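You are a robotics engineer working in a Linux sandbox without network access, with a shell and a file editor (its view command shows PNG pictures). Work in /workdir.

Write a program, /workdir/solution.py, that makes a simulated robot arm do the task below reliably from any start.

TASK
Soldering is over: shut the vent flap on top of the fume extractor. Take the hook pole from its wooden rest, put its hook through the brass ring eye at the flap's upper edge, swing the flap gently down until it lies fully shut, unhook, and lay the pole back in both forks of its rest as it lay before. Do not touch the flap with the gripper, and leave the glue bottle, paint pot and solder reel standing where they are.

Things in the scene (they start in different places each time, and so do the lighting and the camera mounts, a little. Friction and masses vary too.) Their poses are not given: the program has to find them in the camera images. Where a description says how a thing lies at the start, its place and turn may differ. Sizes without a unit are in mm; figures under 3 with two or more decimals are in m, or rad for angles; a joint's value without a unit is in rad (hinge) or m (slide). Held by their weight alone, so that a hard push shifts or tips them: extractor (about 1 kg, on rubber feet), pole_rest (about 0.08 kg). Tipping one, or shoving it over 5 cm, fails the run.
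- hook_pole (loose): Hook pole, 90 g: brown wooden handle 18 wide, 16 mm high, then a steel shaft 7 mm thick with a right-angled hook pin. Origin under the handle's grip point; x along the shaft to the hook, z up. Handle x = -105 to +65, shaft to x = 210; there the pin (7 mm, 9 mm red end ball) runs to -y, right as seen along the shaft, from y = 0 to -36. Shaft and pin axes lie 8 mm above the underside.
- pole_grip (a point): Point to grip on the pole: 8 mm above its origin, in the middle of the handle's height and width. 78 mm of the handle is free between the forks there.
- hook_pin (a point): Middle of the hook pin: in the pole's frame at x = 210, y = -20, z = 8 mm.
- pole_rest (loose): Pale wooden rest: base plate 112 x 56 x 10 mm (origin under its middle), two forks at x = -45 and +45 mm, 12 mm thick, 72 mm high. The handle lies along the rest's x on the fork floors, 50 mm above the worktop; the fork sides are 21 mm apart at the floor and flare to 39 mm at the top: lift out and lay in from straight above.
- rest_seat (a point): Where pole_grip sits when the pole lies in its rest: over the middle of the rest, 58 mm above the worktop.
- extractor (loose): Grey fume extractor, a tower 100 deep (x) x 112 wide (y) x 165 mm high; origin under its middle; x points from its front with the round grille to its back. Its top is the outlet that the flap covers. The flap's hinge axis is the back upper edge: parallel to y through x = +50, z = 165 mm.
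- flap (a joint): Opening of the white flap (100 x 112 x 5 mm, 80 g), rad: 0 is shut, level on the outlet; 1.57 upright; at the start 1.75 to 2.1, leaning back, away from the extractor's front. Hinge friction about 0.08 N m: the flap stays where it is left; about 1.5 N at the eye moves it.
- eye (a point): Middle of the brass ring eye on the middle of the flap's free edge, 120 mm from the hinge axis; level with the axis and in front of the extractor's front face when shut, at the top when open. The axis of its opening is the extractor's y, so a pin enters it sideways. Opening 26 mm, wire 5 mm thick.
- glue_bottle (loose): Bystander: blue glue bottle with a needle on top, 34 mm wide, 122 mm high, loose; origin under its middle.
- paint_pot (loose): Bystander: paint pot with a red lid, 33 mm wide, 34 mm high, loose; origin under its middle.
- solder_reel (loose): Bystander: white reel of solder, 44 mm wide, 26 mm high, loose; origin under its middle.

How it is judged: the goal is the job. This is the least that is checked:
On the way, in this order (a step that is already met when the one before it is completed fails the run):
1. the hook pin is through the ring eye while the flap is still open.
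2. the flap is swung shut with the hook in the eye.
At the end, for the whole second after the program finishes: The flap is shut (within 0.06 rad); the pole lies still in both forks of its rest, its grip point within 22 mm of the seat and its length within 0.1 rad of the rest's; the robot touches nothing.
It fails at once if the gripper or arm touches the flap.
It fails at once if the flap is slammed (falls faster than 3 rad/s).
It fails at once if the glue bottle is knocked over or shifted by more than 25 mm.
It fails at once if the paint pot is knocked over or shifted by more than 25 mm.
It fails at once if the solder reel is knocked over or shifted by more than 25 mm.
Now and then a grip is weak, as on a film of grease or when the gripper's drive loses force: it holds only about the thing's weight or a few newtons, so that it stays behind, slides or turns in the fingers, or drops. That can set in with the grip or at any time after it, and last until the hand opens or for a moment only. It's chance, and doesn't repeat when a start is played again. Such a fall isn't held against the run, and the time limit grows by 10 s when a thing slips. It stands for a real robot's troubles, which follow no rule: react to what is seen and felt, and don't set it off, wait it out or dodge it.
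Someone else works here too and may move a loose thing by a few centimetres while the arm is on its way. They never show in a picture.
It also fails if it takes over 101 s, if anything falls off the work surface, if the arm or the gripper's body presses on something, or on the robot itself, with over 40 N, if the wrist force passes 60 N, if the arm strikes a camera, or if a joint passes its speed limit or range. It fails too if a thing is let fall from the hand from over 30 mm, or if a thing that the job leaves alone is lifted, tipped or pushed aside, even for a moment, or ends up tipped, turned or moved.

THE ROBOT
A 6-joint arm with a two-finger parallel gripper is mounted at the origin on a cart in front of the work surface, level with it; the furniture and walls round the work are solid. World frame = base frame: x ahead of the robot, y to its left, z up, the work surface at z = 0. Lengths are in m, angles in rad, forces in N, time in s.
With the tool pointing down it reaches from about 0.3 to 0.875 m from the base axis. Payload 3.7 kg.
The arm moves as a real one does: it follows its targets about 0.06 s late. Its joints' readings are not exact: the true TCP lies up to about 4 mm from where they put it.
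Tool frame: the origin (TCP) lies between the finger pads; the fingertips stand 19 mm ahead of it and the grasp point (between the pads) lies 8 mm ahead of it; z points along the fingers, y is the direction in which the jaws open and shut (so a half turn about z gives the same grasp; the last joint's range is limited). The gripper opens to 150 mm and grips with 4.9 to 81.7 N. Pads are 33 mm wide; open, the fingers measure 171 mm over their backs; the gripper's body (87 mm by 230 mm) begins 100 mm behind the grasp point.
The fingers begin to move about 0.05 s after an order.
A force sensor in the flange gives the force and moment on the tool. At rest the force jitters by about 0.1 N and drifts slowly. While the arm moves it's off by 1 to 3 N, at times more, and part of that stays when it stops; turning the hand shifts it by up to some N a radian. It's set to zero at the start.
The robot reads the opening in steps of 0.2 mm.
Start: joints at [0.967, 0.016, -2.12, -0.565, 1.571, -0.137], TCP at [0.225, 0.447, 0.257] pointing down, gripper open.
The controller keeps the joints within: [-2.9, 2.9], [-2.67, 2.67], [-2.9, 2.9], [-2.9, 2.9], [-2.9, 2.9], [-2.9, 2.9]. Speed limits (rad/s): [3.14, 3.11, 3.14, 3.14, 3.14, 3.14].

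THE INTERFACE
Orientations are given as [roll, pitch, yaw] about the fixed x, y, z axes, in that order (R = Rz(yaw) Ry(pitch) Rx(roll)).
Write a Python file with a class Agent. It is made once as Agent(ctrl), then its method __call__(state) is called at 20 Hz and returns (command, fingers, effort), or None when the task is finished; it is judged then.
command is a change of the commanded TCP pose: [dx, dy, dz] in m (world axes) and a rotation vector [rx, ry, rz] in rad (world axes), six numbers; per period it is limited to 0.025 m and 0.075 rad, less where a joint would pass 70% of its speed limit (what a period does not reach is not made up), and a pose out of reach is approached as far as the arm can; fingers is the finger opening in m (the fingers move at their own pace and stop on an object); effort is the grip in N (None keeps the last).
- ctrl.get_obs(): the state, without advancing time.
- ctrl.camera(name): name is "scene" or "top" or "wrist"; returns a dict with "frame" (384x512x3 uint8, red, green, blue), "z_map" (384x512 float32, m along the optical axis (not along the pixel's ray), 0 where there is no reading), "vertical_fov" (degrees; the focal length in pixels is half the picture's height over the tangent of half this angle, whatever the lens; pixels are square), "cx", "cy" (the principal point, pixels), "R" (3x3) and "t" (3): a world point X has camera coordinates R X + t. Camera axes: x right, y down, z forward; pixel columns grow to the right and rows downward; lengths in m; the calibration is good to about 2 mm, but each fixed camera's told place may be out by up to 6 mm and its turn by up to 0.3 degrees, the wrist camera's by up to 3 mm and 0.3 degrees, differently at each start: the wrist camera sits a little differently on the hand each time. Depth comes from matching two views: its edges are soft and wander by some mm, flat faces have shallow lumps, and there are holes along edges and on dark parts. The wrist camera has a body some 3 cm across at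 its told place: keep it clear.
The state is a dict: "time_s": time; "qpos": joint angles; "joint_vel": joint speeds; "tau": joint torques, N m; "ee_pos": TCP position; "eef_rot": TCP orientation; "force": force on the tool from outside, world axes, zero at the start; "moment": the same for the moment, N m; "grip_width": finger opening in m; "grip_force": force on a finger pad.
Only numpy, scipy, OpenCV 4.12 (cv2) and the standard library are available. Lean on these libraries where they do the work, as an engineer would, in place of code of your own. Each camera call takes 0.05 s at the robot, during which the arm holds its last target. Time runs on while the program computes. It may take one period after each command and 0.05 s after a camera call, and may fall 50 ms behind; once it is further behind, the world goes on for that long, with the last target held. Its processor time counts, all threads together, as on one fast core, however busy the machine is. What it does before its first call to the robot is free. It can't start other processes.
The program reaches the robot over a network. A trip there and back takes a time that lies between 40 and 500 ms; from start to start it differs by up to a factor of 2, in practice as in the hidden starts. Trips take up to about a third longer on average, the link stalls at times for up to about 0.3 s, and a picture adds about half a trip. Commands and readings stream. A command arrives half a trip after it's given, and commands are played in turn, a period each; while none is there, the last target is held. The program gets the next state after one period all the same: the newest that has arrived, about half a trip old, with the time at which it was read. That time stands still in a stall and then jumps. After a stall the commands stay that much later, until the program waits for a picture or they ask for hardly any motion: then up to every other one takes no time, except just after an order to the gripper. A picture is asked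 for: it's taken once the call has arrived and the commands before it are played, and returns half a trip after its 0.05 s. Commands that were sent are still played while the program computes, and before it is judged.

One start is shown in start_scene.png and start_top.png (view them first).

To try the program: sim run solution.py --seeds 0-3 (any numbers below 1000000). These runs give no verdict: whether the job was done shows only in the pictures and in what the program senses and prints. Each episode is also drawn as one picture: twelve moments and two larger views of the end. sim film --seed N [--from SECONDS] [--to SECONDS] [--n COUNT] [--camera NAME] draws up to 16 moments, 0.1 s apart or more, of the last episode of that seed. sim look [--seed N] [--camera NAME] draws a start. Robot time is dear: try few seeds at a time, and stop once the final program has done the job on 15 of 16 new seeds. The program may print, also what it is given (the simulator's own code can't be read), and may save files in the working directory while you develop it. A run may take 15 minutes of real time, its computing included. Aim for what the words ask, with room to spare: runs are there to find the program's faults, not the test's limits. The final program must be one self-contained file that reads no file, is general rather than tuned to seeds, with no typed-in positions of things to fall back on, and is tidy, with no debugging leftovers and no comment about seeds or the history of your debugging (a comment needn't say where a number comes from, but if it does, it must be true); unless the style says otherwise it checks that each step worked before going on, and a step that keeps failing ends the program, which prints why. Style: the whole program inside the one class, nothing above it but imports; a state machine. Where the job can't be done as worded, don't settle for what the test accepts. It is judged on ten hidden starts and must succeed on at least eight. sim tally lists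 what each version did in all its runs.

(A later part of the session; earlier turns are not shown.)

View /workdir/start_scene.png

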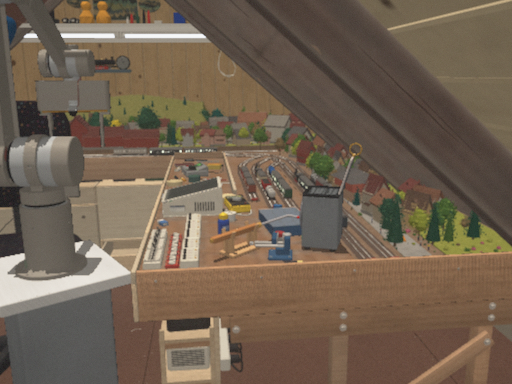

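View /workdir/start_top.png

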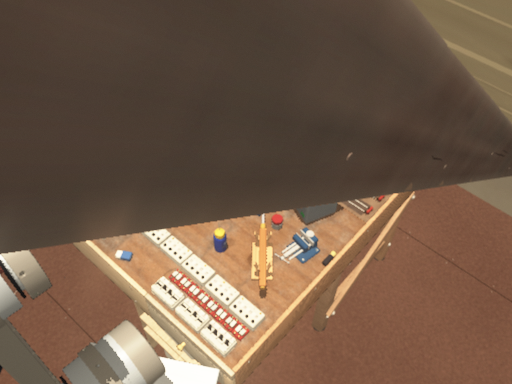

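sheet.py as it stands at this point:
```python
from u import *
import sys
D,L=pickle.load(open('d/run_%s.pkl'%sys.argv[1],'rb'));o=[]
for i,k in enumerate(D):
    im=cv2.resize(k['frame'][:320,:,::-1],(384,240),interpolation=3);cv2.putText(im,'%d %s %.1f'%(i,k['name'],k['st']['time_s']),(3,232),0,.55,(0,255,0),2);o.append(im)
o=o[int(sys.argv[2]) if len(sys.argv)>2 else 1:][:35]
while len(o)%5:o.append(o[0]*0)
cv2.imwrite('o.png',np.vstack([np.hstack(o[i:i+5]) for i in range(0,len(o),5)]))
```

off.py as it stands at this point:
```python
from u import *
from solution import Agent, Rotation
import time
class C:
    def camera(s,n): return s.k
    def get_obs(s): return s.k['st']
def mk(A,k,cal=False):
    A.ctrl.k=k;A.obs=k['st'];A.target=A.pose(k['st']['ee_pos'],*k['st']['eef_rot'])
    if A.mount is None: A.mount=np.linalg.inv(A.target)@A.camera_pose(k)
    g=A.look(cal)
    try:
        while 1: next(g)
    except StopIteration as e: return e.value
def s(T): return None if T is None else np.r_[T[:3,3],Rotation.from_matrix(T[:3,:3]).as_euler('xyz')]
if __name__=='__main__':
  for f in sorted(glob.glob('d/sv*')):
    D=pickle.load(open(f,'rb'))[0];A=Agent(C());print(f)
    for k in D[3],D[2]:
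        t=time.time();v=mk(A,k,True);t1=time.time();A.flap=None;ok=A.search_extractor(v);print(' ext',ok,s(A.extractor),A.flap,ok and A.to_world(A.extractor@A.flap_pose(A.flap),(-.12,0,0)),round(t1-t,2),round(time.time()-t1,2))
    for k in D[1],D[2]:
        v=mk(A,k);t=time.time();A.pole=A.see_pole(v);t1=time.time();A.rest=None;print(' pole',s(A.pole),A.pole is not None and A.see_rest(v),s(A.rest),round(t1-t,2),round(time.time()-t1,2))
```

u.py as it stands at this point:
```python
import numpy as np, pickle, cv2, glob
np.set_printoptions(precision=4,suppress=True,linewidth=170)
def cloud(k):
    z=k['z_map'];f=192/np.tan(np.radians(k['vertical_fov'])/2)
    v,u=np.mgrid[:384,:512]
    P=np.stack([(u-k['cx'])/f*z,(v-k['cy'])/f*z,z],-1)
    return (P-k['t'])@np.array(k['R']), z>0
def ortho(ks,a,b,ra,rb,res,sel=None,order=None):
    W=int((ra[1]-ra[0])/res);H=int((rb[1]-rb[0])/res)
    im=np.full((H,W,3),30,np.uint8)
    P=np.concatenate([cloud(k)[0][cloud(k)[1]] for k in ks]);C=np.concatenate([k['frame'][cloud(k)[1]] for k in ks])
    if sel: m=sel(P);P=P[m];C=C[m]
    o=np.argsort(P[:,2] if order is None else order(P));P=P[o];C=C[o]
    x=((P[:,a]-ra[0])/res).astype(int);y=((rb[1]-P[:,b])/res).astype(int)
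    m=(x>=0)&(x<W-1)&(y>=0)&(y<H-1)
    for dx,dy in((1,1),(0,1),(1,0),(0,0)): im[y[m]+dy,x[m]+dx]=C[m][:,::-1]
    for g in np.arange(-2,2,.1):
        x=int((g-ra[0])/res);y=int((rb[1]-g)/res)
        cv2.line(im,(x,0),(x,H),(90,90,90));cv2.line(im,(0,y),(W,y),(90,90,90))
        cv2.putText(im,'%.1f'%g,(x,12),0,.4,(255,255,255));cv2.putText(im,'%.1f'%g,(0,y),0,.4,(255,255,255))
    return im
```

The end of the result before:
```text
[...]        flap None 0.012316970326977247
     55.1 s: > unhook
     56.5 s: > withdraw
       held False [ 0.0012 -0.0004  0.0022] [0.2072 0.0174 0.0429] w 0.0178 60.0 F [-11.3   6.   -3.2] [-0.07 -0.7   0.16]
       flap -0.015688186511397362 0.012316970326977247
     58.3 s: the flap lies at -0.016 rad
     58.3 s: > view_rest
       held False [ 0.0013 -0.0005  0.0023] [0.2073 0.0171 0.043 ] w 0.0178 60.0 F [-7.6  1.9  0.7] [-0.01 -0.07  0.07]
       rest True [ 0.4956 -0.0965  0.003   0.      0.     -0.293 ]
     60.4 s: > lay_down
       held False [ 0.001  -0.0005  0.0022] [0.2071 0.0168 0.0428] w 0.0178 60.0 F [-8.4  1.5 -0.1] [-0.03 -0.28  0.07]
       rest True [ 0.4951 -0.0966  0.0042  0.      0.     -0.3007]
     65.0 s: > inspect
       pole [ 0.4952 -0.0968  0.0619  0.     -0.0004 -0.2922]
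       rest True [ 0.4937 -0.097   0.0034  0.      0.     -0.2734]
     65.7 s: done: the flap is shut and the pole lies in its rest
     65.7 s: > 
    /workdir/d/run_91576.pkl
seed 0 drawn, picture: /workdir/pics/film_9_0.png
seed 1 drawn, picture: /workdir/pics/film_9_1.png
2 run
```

```bash
cd /workdir; python3 sheet.py 76651; cp o.png o2.png; python3 sheet.py 91576
```

View /workdir/o.png

View /workdir/o2.png

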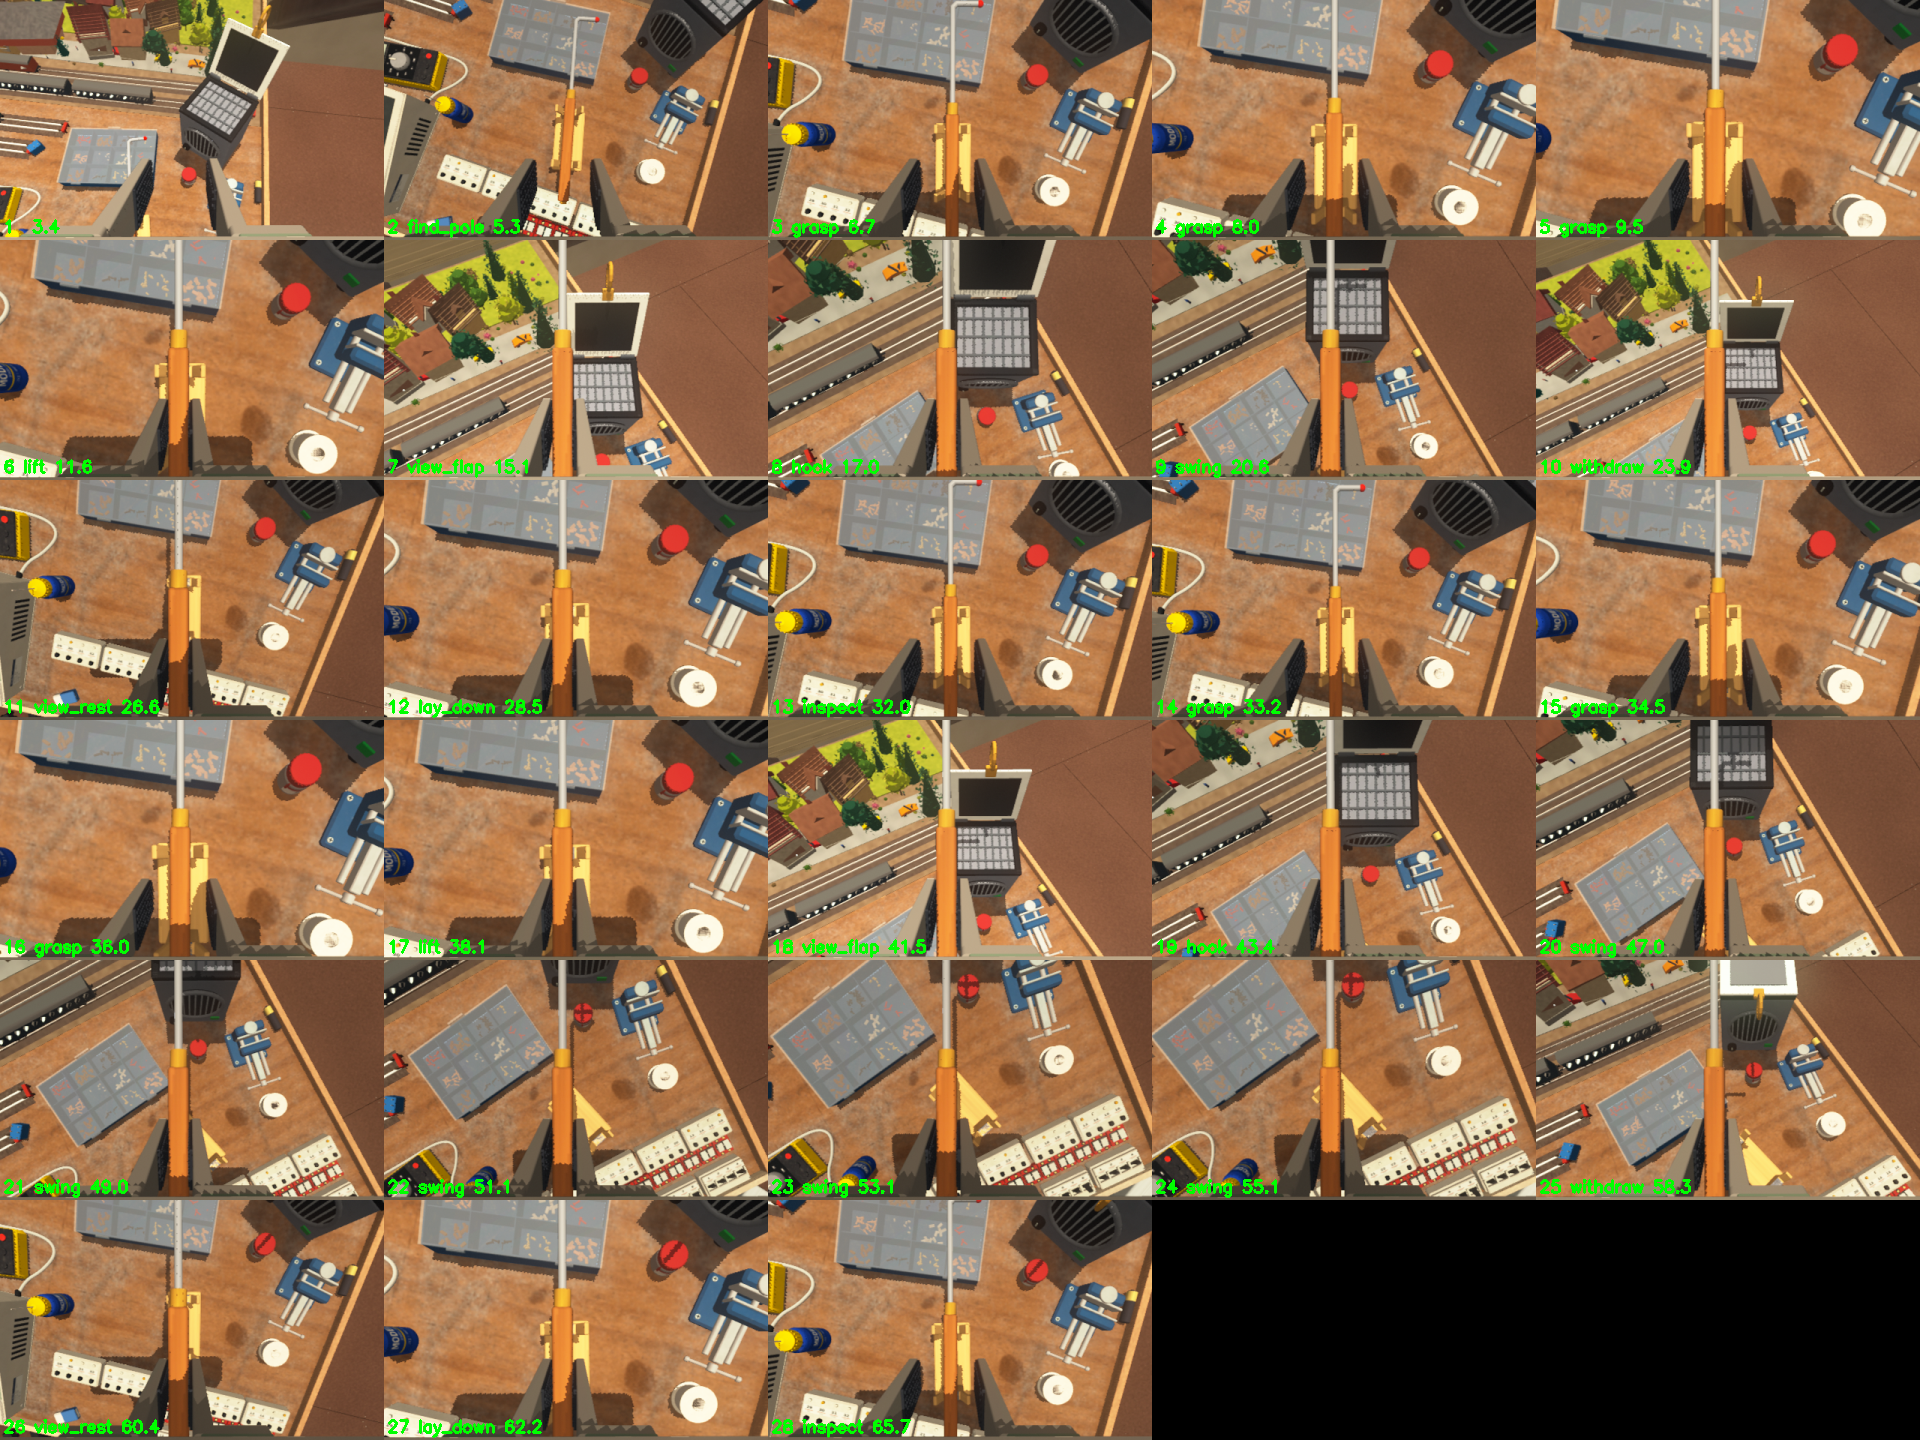

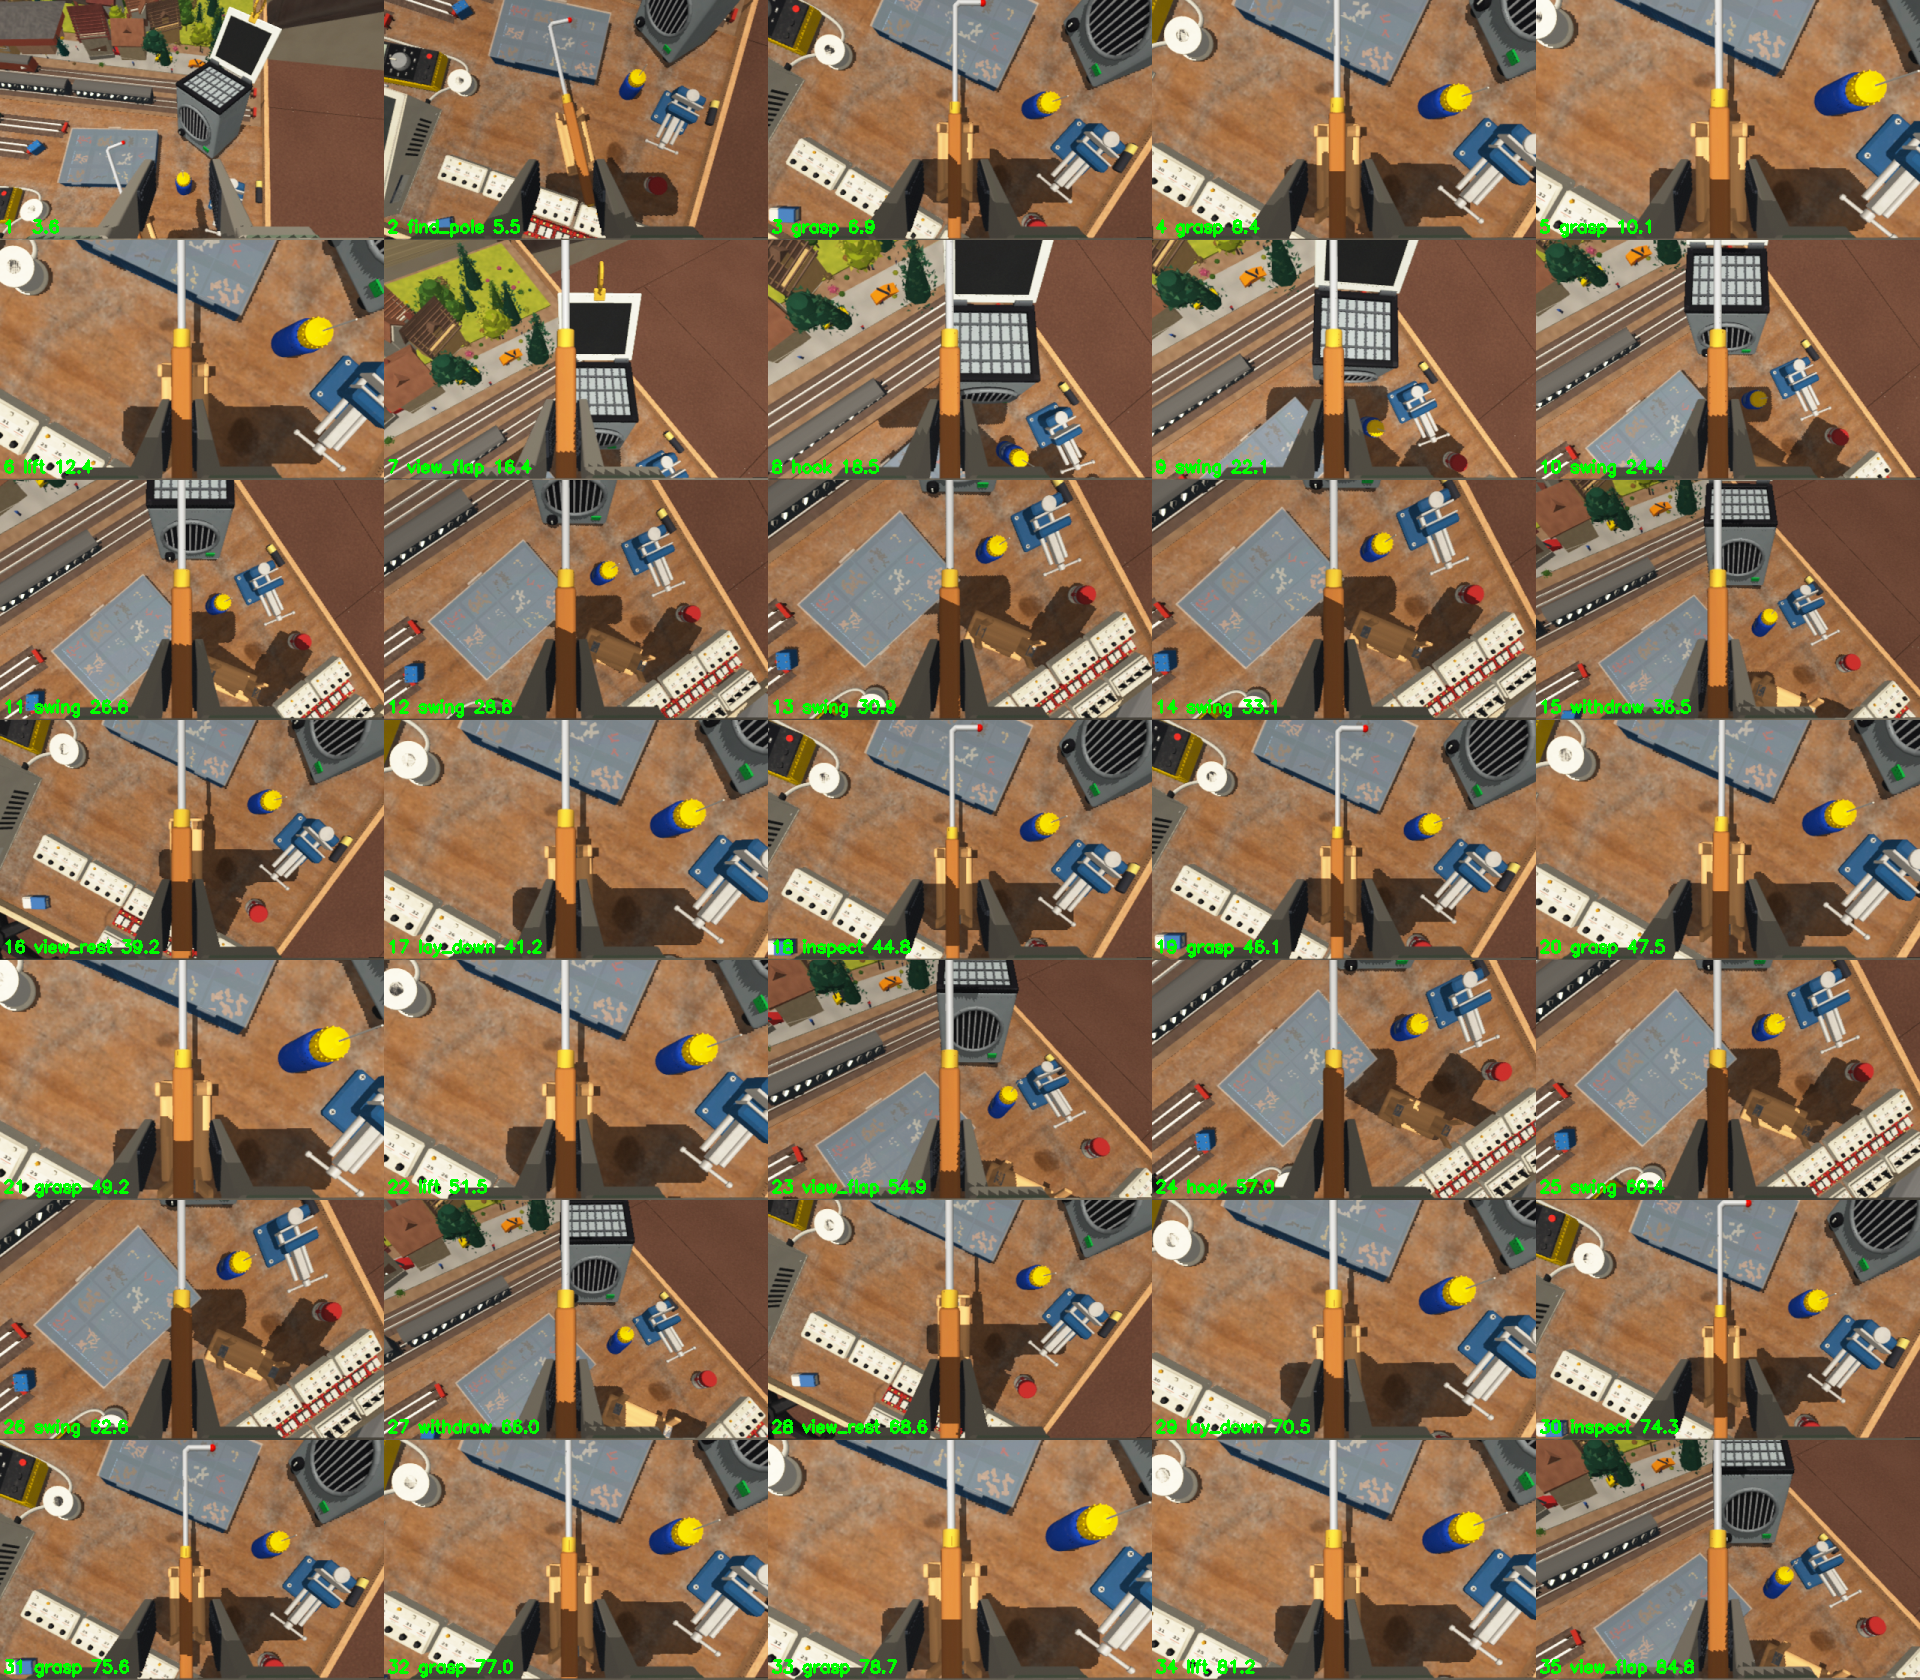

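```bash
cd /workdir; sim film --seed 0 --from 18 --to 25.5 --n 16; cat > rp.py <<'E'
from off import *
def load(n): return pickle.load(open('d/run_%s.pkl'%n,'rb'))
def at(k):
    A=Agent(C())
    for a,v in k['mem'].items(): setattr(A,a,v)
    return A,mk(A,k)
E
python3 -c "
from rp import *
D,L=load(76651)
for i in (2,7,8,9,10,11,15,23,27,35):
    A,v=at(D[i]);r=A.fit_extractor(v,A.extractor,1.9,range(6));print(i,s(r[0]),r[1:])
for st,n,T in L:
    if 18<st['time_s']<24.5: print(round(st['time_s'],2),n,st['ee_pos'],(st['force']@T[:3,:3]).round(1),(st['moment']@T[:3,:3]).round(2),round(st['grip_force'],1))
print([(round(st['time_s'],1),round(st['grip_force'],1),st['grip_width']) for st,n,T in L if 10<st['time_s']<11.8 or 49.2<st['time_s']<50.6][::2])
"; ls -t pics | head -1
```

```text
picture: /workdir/pics/part_0_0.png
2 [ 0.663  -0.3323  0.0047 -0.1126  0.1236 -1.1646] (1.9, 0.0)
7 [ 0.6555 -0.3331  0.0058 -0.1189  0.1401 -1.161 ] (2.044800281524658, np.float64(0.985632183908046))
8 [ 0.6607 -0.3327  0.0053 -0.1155  0.1319 -1.1676] (2.0539307594299316, np.float64(0.9849658314350798))
9 [ 0.6667 -0.3286  0.0038 -0.0015  0.0075 -1.1709] (2.0413691997528076, np.float64(0.9967511371020142))
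10 [ 0.6668 -0.3302  0.0045 -0.1141  0.1408 -1.1708] (1.9, np.float64(0.98989898989899))
11 [ 0.6659 -0.3278  0.0043 -0.1161  0.159  -1.174 ] (1.9, np.float64(0.9774859287054409))
15 [ 0.6664 -0.3298  0.0036 -0.1156  0.1414 -1.1659] (1.9, np.float64(0.9799635701275046))
23 [ 0.666  -0.329   0.0037 -0.1137  0.1472 -1.1709] (1.9, np.float64(0.984182776801406))
27 [ 0.6589 -0.3335  0.0045 -0.1177  0.1423 -1.1621] (1.9, np.float64(0.985172981878089))
35 [ 0.661  -0.3319  0.0042 -0.1129  0.1428 -1.1661] (1.9, np.float64(0.9793459552495697))
18.7 hook [ 0.7033 -0.2373  0.225 ] [15.7  2.4  4.2] [0.03 0.07 0.15] 35.7
18.75 hook [ 0.7033 -0.2373  0.2249] [15.5  2.6  4.2] [0.01 0.08 0.15] 35.7
18.77 hook [ 0.7033 -0.2373  0.2249] [15.5  2.8  4.2] [0.04 0.07 0.15] 35.7
18.82 hook [ 0.7033 -0.2373  0.2249] [15.8  2.6  4.2] [0.04 0.08 0.14] 35.7
18.88 hook [ 0.7033 -0.2373  0.2249] [15.5  2.8  4.2] [0.02 0.07 0.16] 35.7
18.9 hook [ 0.7033 -0.2373  0.2249] [15.5  2.7  4.3] [0.03 0.08 0.16] 35.7
18.95 hook [ 0.7033 -0.2373  0.2249] [15.5  2.6  4.2] [0.04 0.09 0.15] 35.7
19.0 hook [ 0.7033 -0.2373  0.2249] [15.8  2.9  4.1] [0.03 0.09 0.16] 35.7
19.09 hook [ 0.7033 -0.2373  0.2249] [15.7  2.8  4.3] [0.02 0.08 0.15] 35.7
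19.14 hook [ 0.7032 -0.2374  0.2248] [15.8  2.7  3.7] [0.08 0.11 0.15] 35.7
19.21 hook [ 0.702  -0.2378  0.2241] [15.3  2.3  4. ] [0.07 0.06 0.15] 35.7
19.26 hook [ 0.7005 -0.2385  0.2239] [15.   2.7  4.4] [0.08 0.06 0.16] 35.7
19.27 hook [ 0.7    -0.2387  0.2239] [15.1  2.6  4.5] [0.07 0.07 0.15] 35.7
19.32 hook [ 0.6983 -0.2396  0.2242] [15.3  2.6  4.9] [0.02 0.06 0.15] 35.7
19.38 hook [ 0.6969 -0.2403  0.2247] [15.1  3.1  5.2] [0.01 0.05 0.14] 35.7
19.46 hook [ 0.6956 -0.2412  0.2256] [15.3  2.6  4.3] [0.01 0.07 0.15] 35.7
19.51 hook [ 0.6954 -0.2413  0.2259] [15.6  2.2  4.3] [0.04 0.05 0.13] 35.7
19.56 hook [ 0.6954 -0.2414  0.2261] [15.6  1.6  4.1] [0.09 0.09 0.15] 35.7
19.61 hook [ 0.6949 -0.2416  0.2262] [15.   1.3  4.4] [0.1  0.07 0.15] 35.7
19.65 hook [ 0.6942 -0.2419  0.2262] [15.1  1.7  3.8] [0.07 0.05 0.14] 35.7
19.65 hook [ 0.6942 -0.2419  0.2262] [15.1  1.7  3.8] [0.07 0.05 0.14] 35.7
19.67 hook [ 0.6938 -0.242   0.2262] [14.7  1.9  4.3] [0.08 0.05 0.14] 35.7
19.72 hook [ 0.6925 -0.2426  0.2262] [15.4  2.5  4. ] [0.08 0.07 0.14] 35.7
19.77 hook [ 0.6909 -0.2433  0.2264] [15.6  2.   4.2] [0.07 0.06 0.16] 35.7
19.9 hook [ 0.6857 -0.2458  0.2273] [15.3  3.   4.3] [0.06 0.08 0.15] 35.7
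19.93 hook [ 0.6846 -0.2463  0.2274] [15.7  2.4  4. ] [0.05 0.07 0.15] 35.7
19.98 hook [ 0.6825 -0.2473  0.2278] [15.9  2.5  4.5] [0.05 0.07 0.15] 35.7
20.02 swing [ 0.6803 -0.2483  0.2281] [15.4  2.2  4.3] [0.06 0.06 0.15] 35.7
20.09 swing [ 0.6776 -0.2495  0.2285] [15.5  1.8  4.6] [0.03 0.07 0.15] 35.7
20.14 swing [ 0.6756 -0.2504  0.2288] [15.9  2.5  4.5] [0.04 0.06 0.15] 35.7
20.2 swing [ 0.6735 -0.2513  0.229 ] [15.8  2.4  4.2] [0.03 0.06 0.15] 35.7
20.25 swing [ 0.672  -0.252   0.2292] [15.3  2.5  4.6] [0.03 0.06 0.15] 35.7
20.3 swing [ 0.6707 -0.2526  0.2294] [15.4  2.4  4.1] [0.02 0.07 0.15] 35.7
20.35 swing [ 0.6698 -0.253   0.2295] [15.5  2.6  4.5] [0.03 0.08 0.16] 35.7
20.4 swing [ 0.6693 -0.2532  0.2296] [15.7  2.6  4.3] [0.04 0.08 0.15] 35.7
20.43 swing [ 0.669  -0.2533  0.2296] [15.9  2.2  4.5] [0.03 0.08 0.15] 35.7
20.48 swing [ 0.6687 -0.2534  0.2296] [15.7  2.1  4.6] [0.04 0.1  0.16] 35.7
20.53 swing [ 0.6686 -0.2534  0.2296] [15.7  1.6  4.6] [0.05 0.07 0.15] 35.7
20.55 swing [ 0.6686 -0.2534  0.2297] [15.7  2.   4.9] [0.06 0.06 0.15] 35.7
20.6 swing [ 0.6685 -0.2534  0.23  ] [15.9  1.6  4.7] [0.04 0.08 0.15] 35.7
20.65 swing [ 0.6684 -0.2531  0.2306] [16.1  1.9  4.9] [0.05 0.11 0.14] 35.7
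20.68 swing [ 0.6682 -0.2527  0.231 ] [15.8  1.9  5.1] [0.04 0.11 0.15] 35.7
20.73 swing [ 0.6678 -0.2516  0.2316] [15.3  2.5  5.2] [0.03 0.08 0.16] 35.7
20.77 swing [ 0.6672 -0.2501  0.2325] [15.7  3.1  4.7] [0.03 0.09 0.16] 35.7
20.91 swing [ 0.6659 -0.2459  0.2353] [16.   2.8  5.7] [0.03 0.15 0.15] 35.7
20.93 swing [ 0.6656 -0.245   0.2358] [16.6  3.   6. ] [0.01 0.29 0.14] 35.7
20.98 swing [ 0.6647 -0.243   0.2369] [17.4  3.4  5.1] [-0.05  0.32  0.2 ] 35.7
21.03 swing [ 0.6638 -0.2406  0.2382] [16.3  3.   5.1] [-0.03  0.24  0.18] 35.7
21.05 swing [ 0.6635 -0.2398  0.2386] [16.4  3.4  5. ] [-0.03  0.24  0.18] 35.7
21.1 swing [ 0.6626 -0.2372  0.2399] [16.5  2.4  4.6] [-0.01  0.22  0.18] 35.7
21.15 swing [ 0.6616 -0.2346  0.2412] [16.4  2.3  4.5] [-0.    0.2   0.17] 35.7
21.23 swing [ 0.66   -0.2302  0.2432] [16.9  2.   4.7] [-0.    0.2   0.17] 35.7
21.28 swing [ 0.659  -0.2276  0.2442] [15.2  2.3  4.1] [0.02 0.16 0.16] 35.7
21.33 swing [ 0.658  -0.2251  0.2451] [16.2  2.2  4.4] [0.01 0.15 0.16] 35.7
21.38 swing [ 0.657  -0.2227  0.2459] [15.7  2.8  4.5] [0.02 0.16 0.16] 35.7
21.45 swing [ 0.6557 -0.22    0.2469] [16.5  3.5  5. ] [-0.19  0.27  0.28] 35.7
21.5 swing [ 0.6549 -0.2181  0.2475] [15.3  2.5  4.9] [0.05 0.07 0.15] 35.7
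21.55 swing [ 0.6542 -0.2162  0.2479] [14.7  3.   4.6] [0.03 0.07 0.15] 35.7
22.15 swing [ 0.6522 -0.2115  0.249 ] [15.3  2.4  4.8] [0.08 0.1  0.13] 35.7
22.15 swing [ 0.6522 -0.2115  0.249 ] [15.3  2.4  4.8] [0.08 0.1  0.13] 35.7
22.15 swing [ 0.6522 -0.2115  0.249 ] [15.3  2.4  4.8] [0.08 0.1  0.13] 35.7
22.38 swing [ 0.6522 -0.2115  0.249 ] [15.7  2.2  4.8] [0.07 0.09 0.12] 35.7
22.44 swing [ 0.6522 -0.2115  0.249 ] [15.5  2.1  4.8] [0.07 0.08 0.13] 35.7
22.49 swing [ 0.6522 -0.2115  0.249 ] [15.5  2.1  4.8] [0.08 0.09 0.13] 35.7
22.53 swing [ 0.6522 -0.2115  0.249 ] [15.5  2.1  4.8] [0.07 0.09 0.13] 35.7
22.56 swing [ 0.6522 -0.2115  0.249 ] [15.8  2.2  4.8] [0.08 0.08 0.14] 35.7
22.61 swing [ 0.6523 -0.2121  0.2496] [15.5  3.6  5.3] [0.04 0.07 0.16] 35.7
22.66 swing [ 0.6522 -0.2124  0.2504] [16.4  3.1  3.5] [0.03 0.21 0.13] 35.7
22.75 swing [ 0.6506 -0.2097  0.2478] [15.1  2.4  5. ] [0.03 0.01 0.14] 35.7
22.78 swing [ 0.6505 -0.2091  0.248 ] [15.7  2.3  5.4] [0.09 0.07 0.12] 35.7
22.82 swing [ 0.6505 -0.2084  0.2486] [15.1  1.7  4.8] [0.07 0.06 0.13] 35.7
22.87 swing [ 0.6503 -0.2072  0.2497] [15.4  1.5  4.4] [0.07 0.07 0.14] 35.7
22.94 swing [ 0.6493 -0.2045  0.2508] [15.5  2.7  4.1] [0.04 0.07 0.14] 35.7
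22.99 swing [ 0.6483 -0.2023  0.2511] [15.4  3.3  4.7] [0.02 0.09 0.17] 35.7
23.04 swing [ 0.6472 -0.1999  0.2513] [16.2  3.2  4.6] [0.01 0.09 0.16] 35.7
23.09 swing [ 0.6461 -0.1973  0.2515] [15.9  3.   4.6] [0.02 0.08 0.16] 35.7
23.14 swing [ 0.6449 -0.1947  0.2517] [15.4  2.5  4.5] [0.04 0.07 0.15] 35.7
23.18 swing [ 0.6439 -0.1924  0.2518] [14.8  3.4  4.8] [0.01 0.04 0.17] 35.7
23.23 swing [ 0.6427 -0.1897  0.2519] [15.4  2.8  3.9] [0.04 0.05 0.14] 35.7
23.28 swing [ 0.6415 -0.187   0.2519] [15.1  3.2  4.3] [ 0.01 -0.03  0.15] 35.7
23.29 swing [ 0.6413 -0.1866  0.2518] [14.7  2.4  3.7] [ 0.03 -0.04  0.17] 35.7
23.34 swing [ 0.6408 -0.1854  0.2519] [15.2  2.2  4.3] [ 0.04 -0.02  0.16] 35.7
23.39 swing [ 0.6405 -0.1848  0.2519] [16.4  2.6  4.6] [0.02 0.15 0.15] 35.7
23.45 swing [ 0.6394 -0.1827  0.2516] [16.   3.   4.1] [0.03 0.09 0.15] 35.7
23.5 swing [ 0.638  -0.18    0.2511] [15.   2.4  4.5] [0.01 0.05 0.16] 35.7
23.58 swing [ 0.6358 -0.1758  0.2503] [16.1  1.9  4.5] [0.02 0.05 0.17] 35.7
23.63 swing [ 0.6348 -0.1736  0.2502] [15.7  2.6  4.7] [0.01 0.05 0.16] 35.7
23.7 swing [ 0.6338 -0.171   0.2508] [15.5  3.4  3.9] [0.03 0.06 0.15] 35.7
[(10.2, 0.0, 0.049909999999999996), (10.3, 0.0, 0.049909999999999996), (10.4, 0.0, 0.049909999999999996), (10.5, 0.0, 0.049909999999999996), (10.6, 0.0, 0.049259), (10.7, 0.0, 0.034936999999999996), (10.8, 8.5, 0.018011), (10.9, 60.0, 0.017794), (11.0, 60.0, 0.017794), (11.1, 36.2, 0.017794), (11.2, 35.7, 0.017794), (11.3, 35.7, 0.017794), (11.4, 35.7, 0.017794), (11.5, 35.7, 0.017794), (11.6, 35.7, 0.017794), (11.7, 35.7, 0.017794), (11.8, 35.7, 0.017794), (49.3, 0.0, 0.049909999999999996), (49.3, 0.0, 0.049909999999999996), (49.4, 0.0, 0.049909999999999996), (49.6, 0.0, 0.049909999999999996), (49.6, 0.0, 0.049259), (49.8, 0.0, 0.027992999999999997), (49.9, 60.0, 0.017794), (50.0, 60.0, 0.017794), (50.0, 60.0, 0.017794), (50.1, 60.0, 0.017794), (50.3, 60.0, 0.017794), (50.3, 60.0, 0.017794), (50.4, 60.0, 0.017794), (50.6, 60.0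, 0.017794)]
part_0_0.png
```

View /workdir/pics/part_0_0.png

```bash
cd /workdir; rm pics/look_*; for s in $(seq 5 34); do sim look --seed $s; done > looks.txt; python3 -c "
from u import *
o=[]
for i,l in enumerate(open('looks.txt')):
    im=cv2.resize(cv2.imread(l.split()[-1])[135:285,190:410],None,fx=1.5,fy=1.5,interpolation=2);cv2.putText(im,str(i+5),(3,20),0,.7,(0,255,255),2);o.append(im)
cv2.imwrite('o.png',np.vstack([np.hstack(o[i:i+5]) for i in range(0,30,5)]))"
```

View /workdir/o.png

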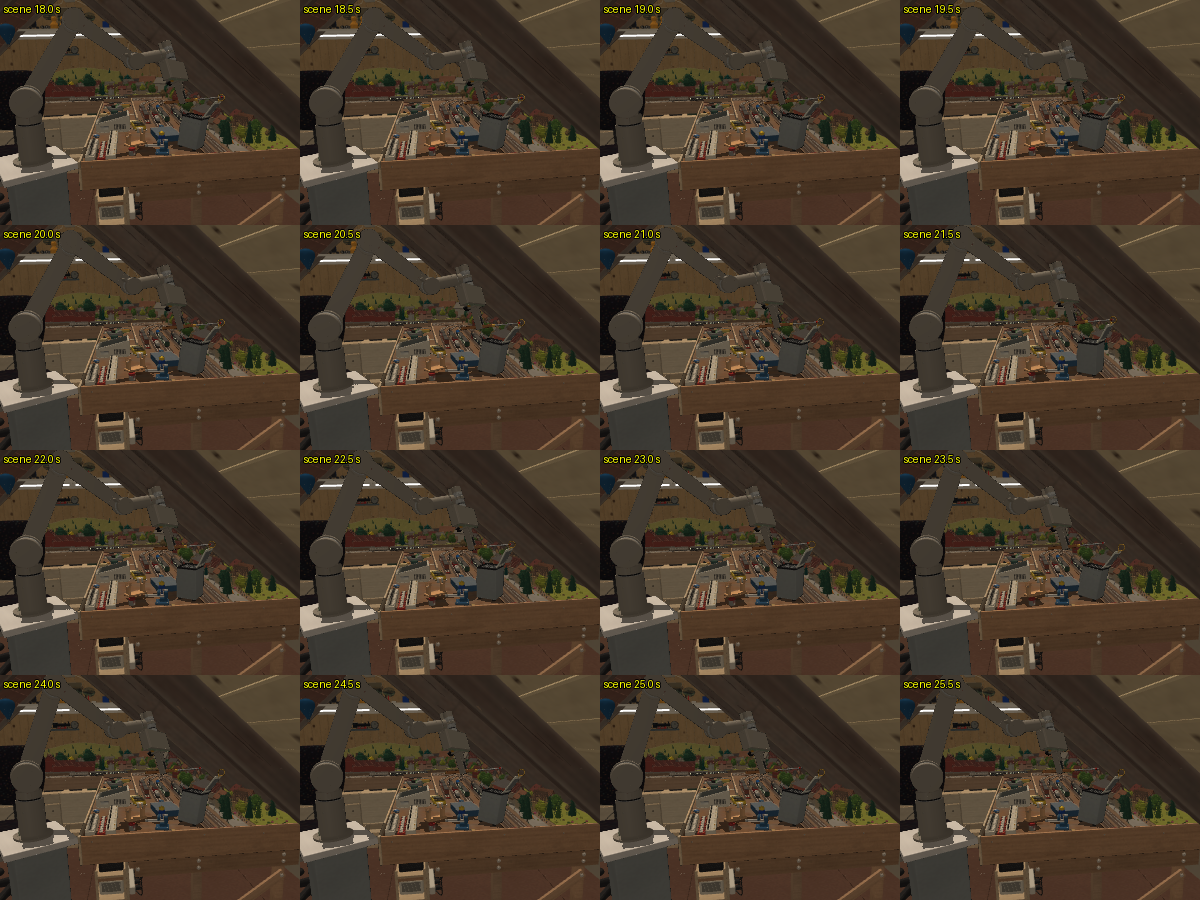

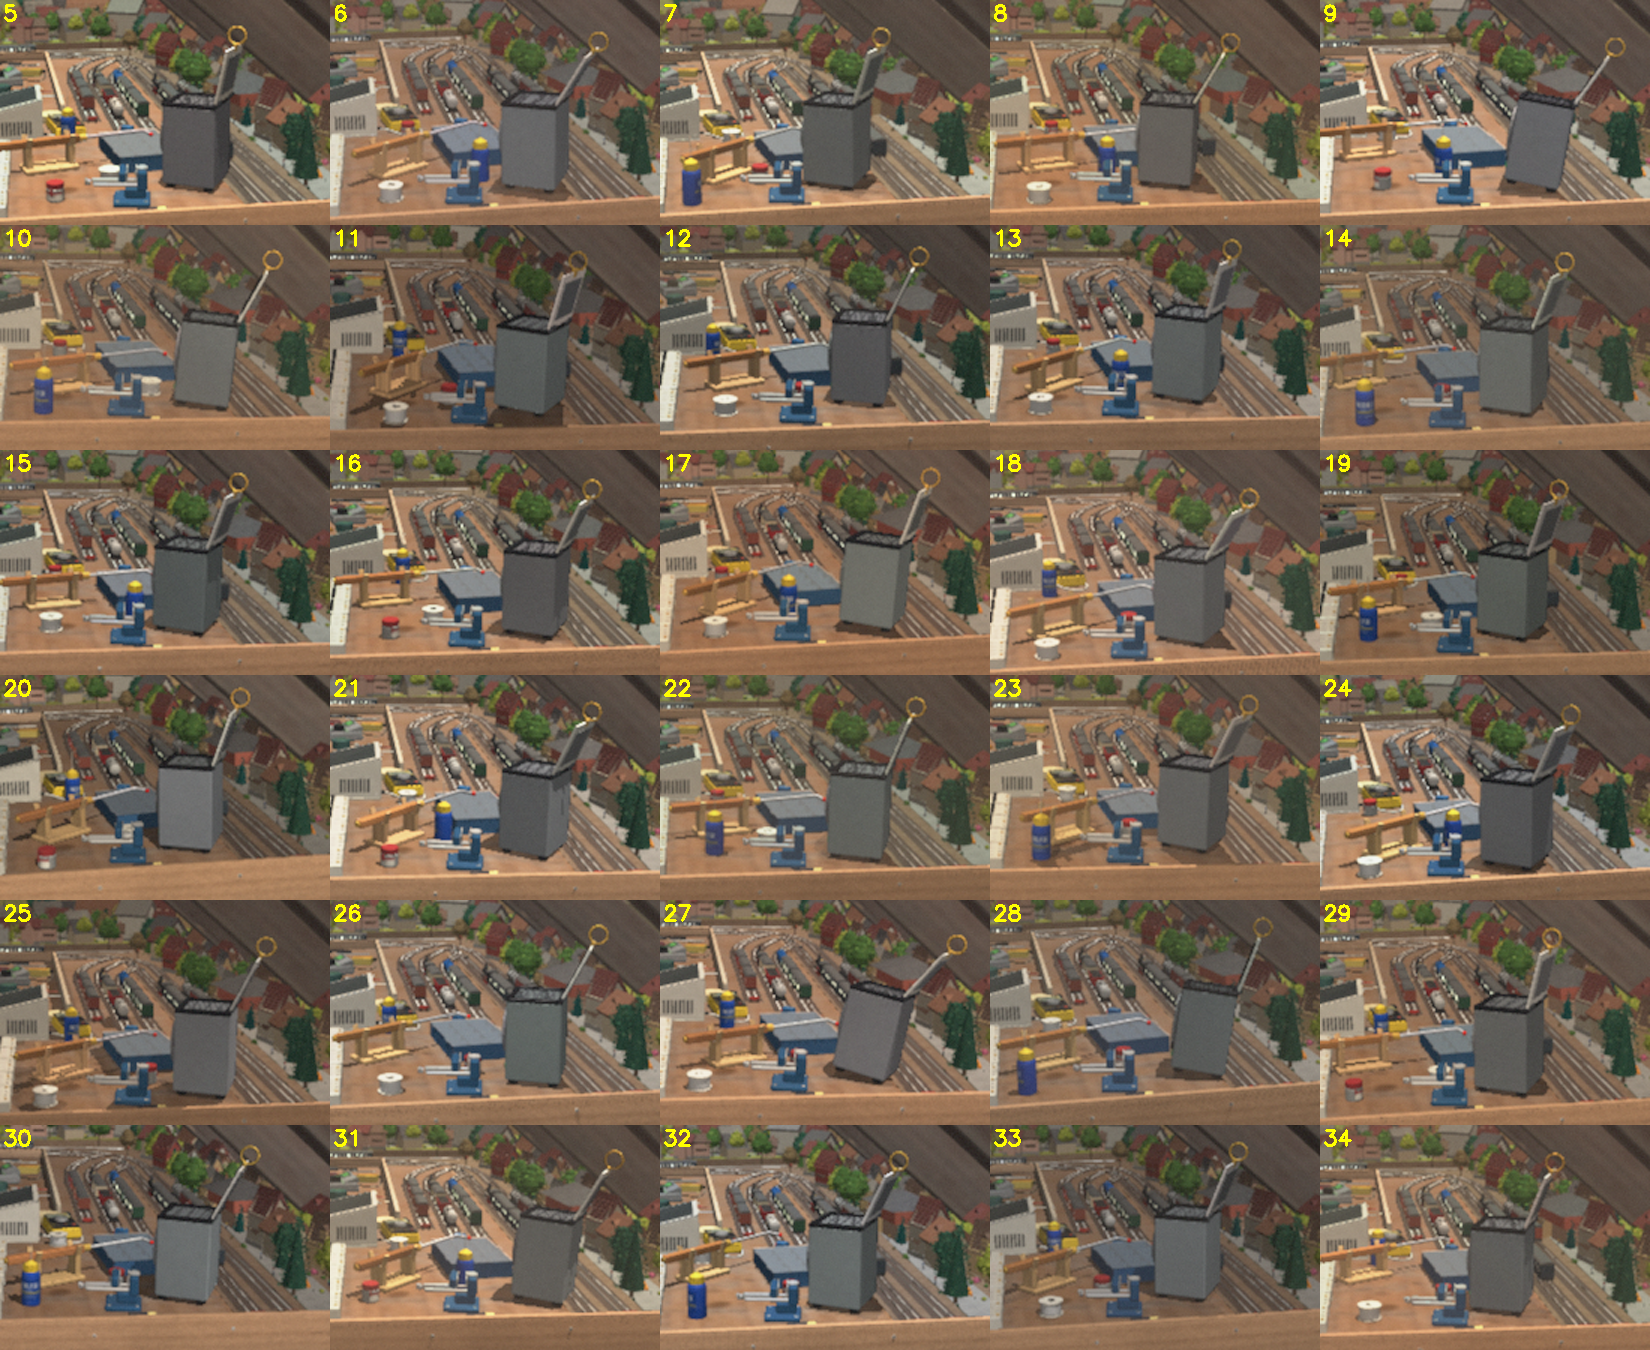

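```bash
cd /workdir; python3 -c "
from rp import *
D,L=load(91576)
A,v=at(D[24])
for st,n,T in L:
    if 53.1<st['time_s']<55.2: print(round(st['time_s'],2),A.to_local(A.extractor,A.to_world(A.pose(st['ee_pos'],*st['eef_rot'])@A.in_hand,A.PIN)),(st['moment']@T[:3,:3]).round(2)[1])
for n,i in((91576,5),(91576,16),(76651,5),(76651,21)):
  D,L=load(n);a,b=D[i]['st'],D[i+1]['st'];R=Rotation.from_euler('z',a['eef_rot'][2]).as_matrix();print((b['force']-a['force'])@R,(b['moment']-a['moment'])@R)
for n,I in((91576,(7,8,9,10,18,19,20)),(76651,(7,8,10))):
  D,L=load(n)
  for i in I:
    A,v=at(D[i]);e,a,_=A.fit_extractor(v,A.extractor,A.flap,range(6));l=A.to_local(e,A.scenery(v,1));l=l[(l[:,2]>.15)&(abs(l[:,1])<.07)];l=l[abs(A.extractor_distance(l*(1,.8,1),a))<.005]
    print(n,i,np.percentile(l[:,1],(1.5,98.5)),np.percentile(l[l[:,2]<.17,1],(1.5,98.5)),np.percentile(l[l[:,2]>.16,1],(1.5,98.5)),s(e))
Q=Rotation.from_euler('z',-30,degrees=True).as_matrix()
k=pickle.load(open('d/cap_532798.pkl','rb'))['scene'];P,m=cloud(k);P=P[m]@Q;P=P[(P[:,1]<-.33)&(P[:,2]>.3)&(P[:,0]>.5)];print(np.polyfit(P[:,0],P[:,2],1))
"
```

```text
53.12 [-0.0702  0.0001  0.1641] -0.04
53.17 [-0.0702  0.0001  0.1641] -0.06
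53.19 [-0.0702  0.0001  0.1641] -0.05
53.24 [-0.0702  0.0001  0.1641] -0.06
53.32 [-0.0702  0.0001  0.1641] -0.06
53.37 [-0.0702  0.0001  0.1641] -0.04
53.39 [-0.0702  0.0002  0.1641] -0.03
53.44 [-0.0702  0.0006  0.1641] -0.05
53.52 [-0.0702  0.0006  0.164 ] -0.04
53.57 [-0.0702  0.0007  0.1642] -0.07
53.58 [-0.0702  0.0007  0.1642] -0.06
53.62 [-0.0702  0.0007  0.1642] -0.08
53.7 [-0.0701  0.0007  0.1637] -0.03
53.75 [-0.0702  0.0007  0.1631] -0.0
53.78 [-0.0702  0.0006  0.1627] -0.01
53.78 [-0.0702  0.0006  0.1627] -0.01
53.92 [-0.0702  0.0004  0.1607] -0.01
53.97 [-0.0702  0.0004  0.1602] -0.02
54.02 [-0.0702  0.0004  0.1596] 0.02
54.07 [-0.0703  0.0003  0.1591] -0.03
54.11 [-0.0702  0.0004  0.1589] -0.04
54.16 [-0.07    0.0005  0.1586] -0.03
54.19 [-0.07    0.0005  0.1582] -0.01
54.24 [-0.07    0.0005  0.1575] 0.16
54.31 [-0.0697  0.0006  0.1569] 0.38
54.36 [-0.0695  0.0006  0.1566] 0.49
54.41 [-0.0694  0.0007  0.1563] 0.6
54.46 [-0.0692  0.0007  0.156 ] 0.71
54.52 [-0.0691  0.0007  0.1556] 0.82
54.57 [-0.0691  0.0008  0.1553] 0.91
55.17 [-0.0695  0.0005  0.1538] 1.28
55.19 [-0.0695  0.0005  0.1538] 1.3
55.19 [-0.0695  0.0005  0.1538] 1.3
[ 0.2288 -0.2035 -1.6474] [ 0.002   0.0541 -0.0037]
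[ 0.3116  0.4145 -1.8029] [ 0.0075  0.0641 -0.0062]
[-0.0148  0.539  -2.1153] [0.0223 0.0655 0.0084]
[ 0.2847 -0.1651 -1.6532] [-0.0089  0.0561  0.001 ]
91576 7 [-0.0496  0.0497] [-0.05    0.0432] [-0.0502  0.0511] [ 0.6411 -0.3332  0.003   0.0031 -0.0043 -1.0167]
91576 8 [-0.051  0.051] [-0.0509  0.0492] [-0.0516  0.0519] [ 0.6417 -0.3338  0.0038  0.0032 -0.0024 -1.0172]
91576 9 [-0.0525  0.0525] [-0.0527  0.0525] [-0.0532  0.0531] [ 0.6406 -0.3288  0.0035  0.0021 -0.0026 -1.0169]
91576 10 [-0.0501  0.0501] [-0.0511  0.0437] [-0.0508  0.0516] [ 0.6416 -0.3323  0.0026  0.0035  0.0038 -1.0209]
91576 18 [-0.0503  0.0502] [-0.0509  0.0432] [-0.051   0.0517] [ 0.6425 -0.3326  0.0027  0.0061 -0.0008 -1.019 ]
91576 19 [-0.0513  0.0516] [-0.0515  0.0521] [-0.052   0.0527] [ 0.6424 -0.3328  0.0035  0.0057  0.0062 -1.0169]
91576 20 [-0.0526  0.0526] [-0.0526  0.0526] [-0.0534  0.0535] [ 0.6427 -0.3333  0.0034  0.0014  0.0044 -1.0171]
76651 7 [-0.0417  0.0419] [-0.0413  0.0351] [-0.0421  0.0431] [ 0.6556 -0.334   0.0057 -0.1195  0.1346 -1.1596]
76651 8 [-0.0461  0.0461] [-0.0455  0.0443] [-0.0467  0.0469] [ 0.6607 -0.3328  0.0053 -0.1155  0.1312 -1.1675]
76651 10 [-0.0513  0.0513] [-0.0514  0.0514] [-0.0526  0.0524] [ 0.6667 -0.3301  0.0045 -0.1146  0.142  -1.173 ]
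[-0.8788  1.227 ]
```

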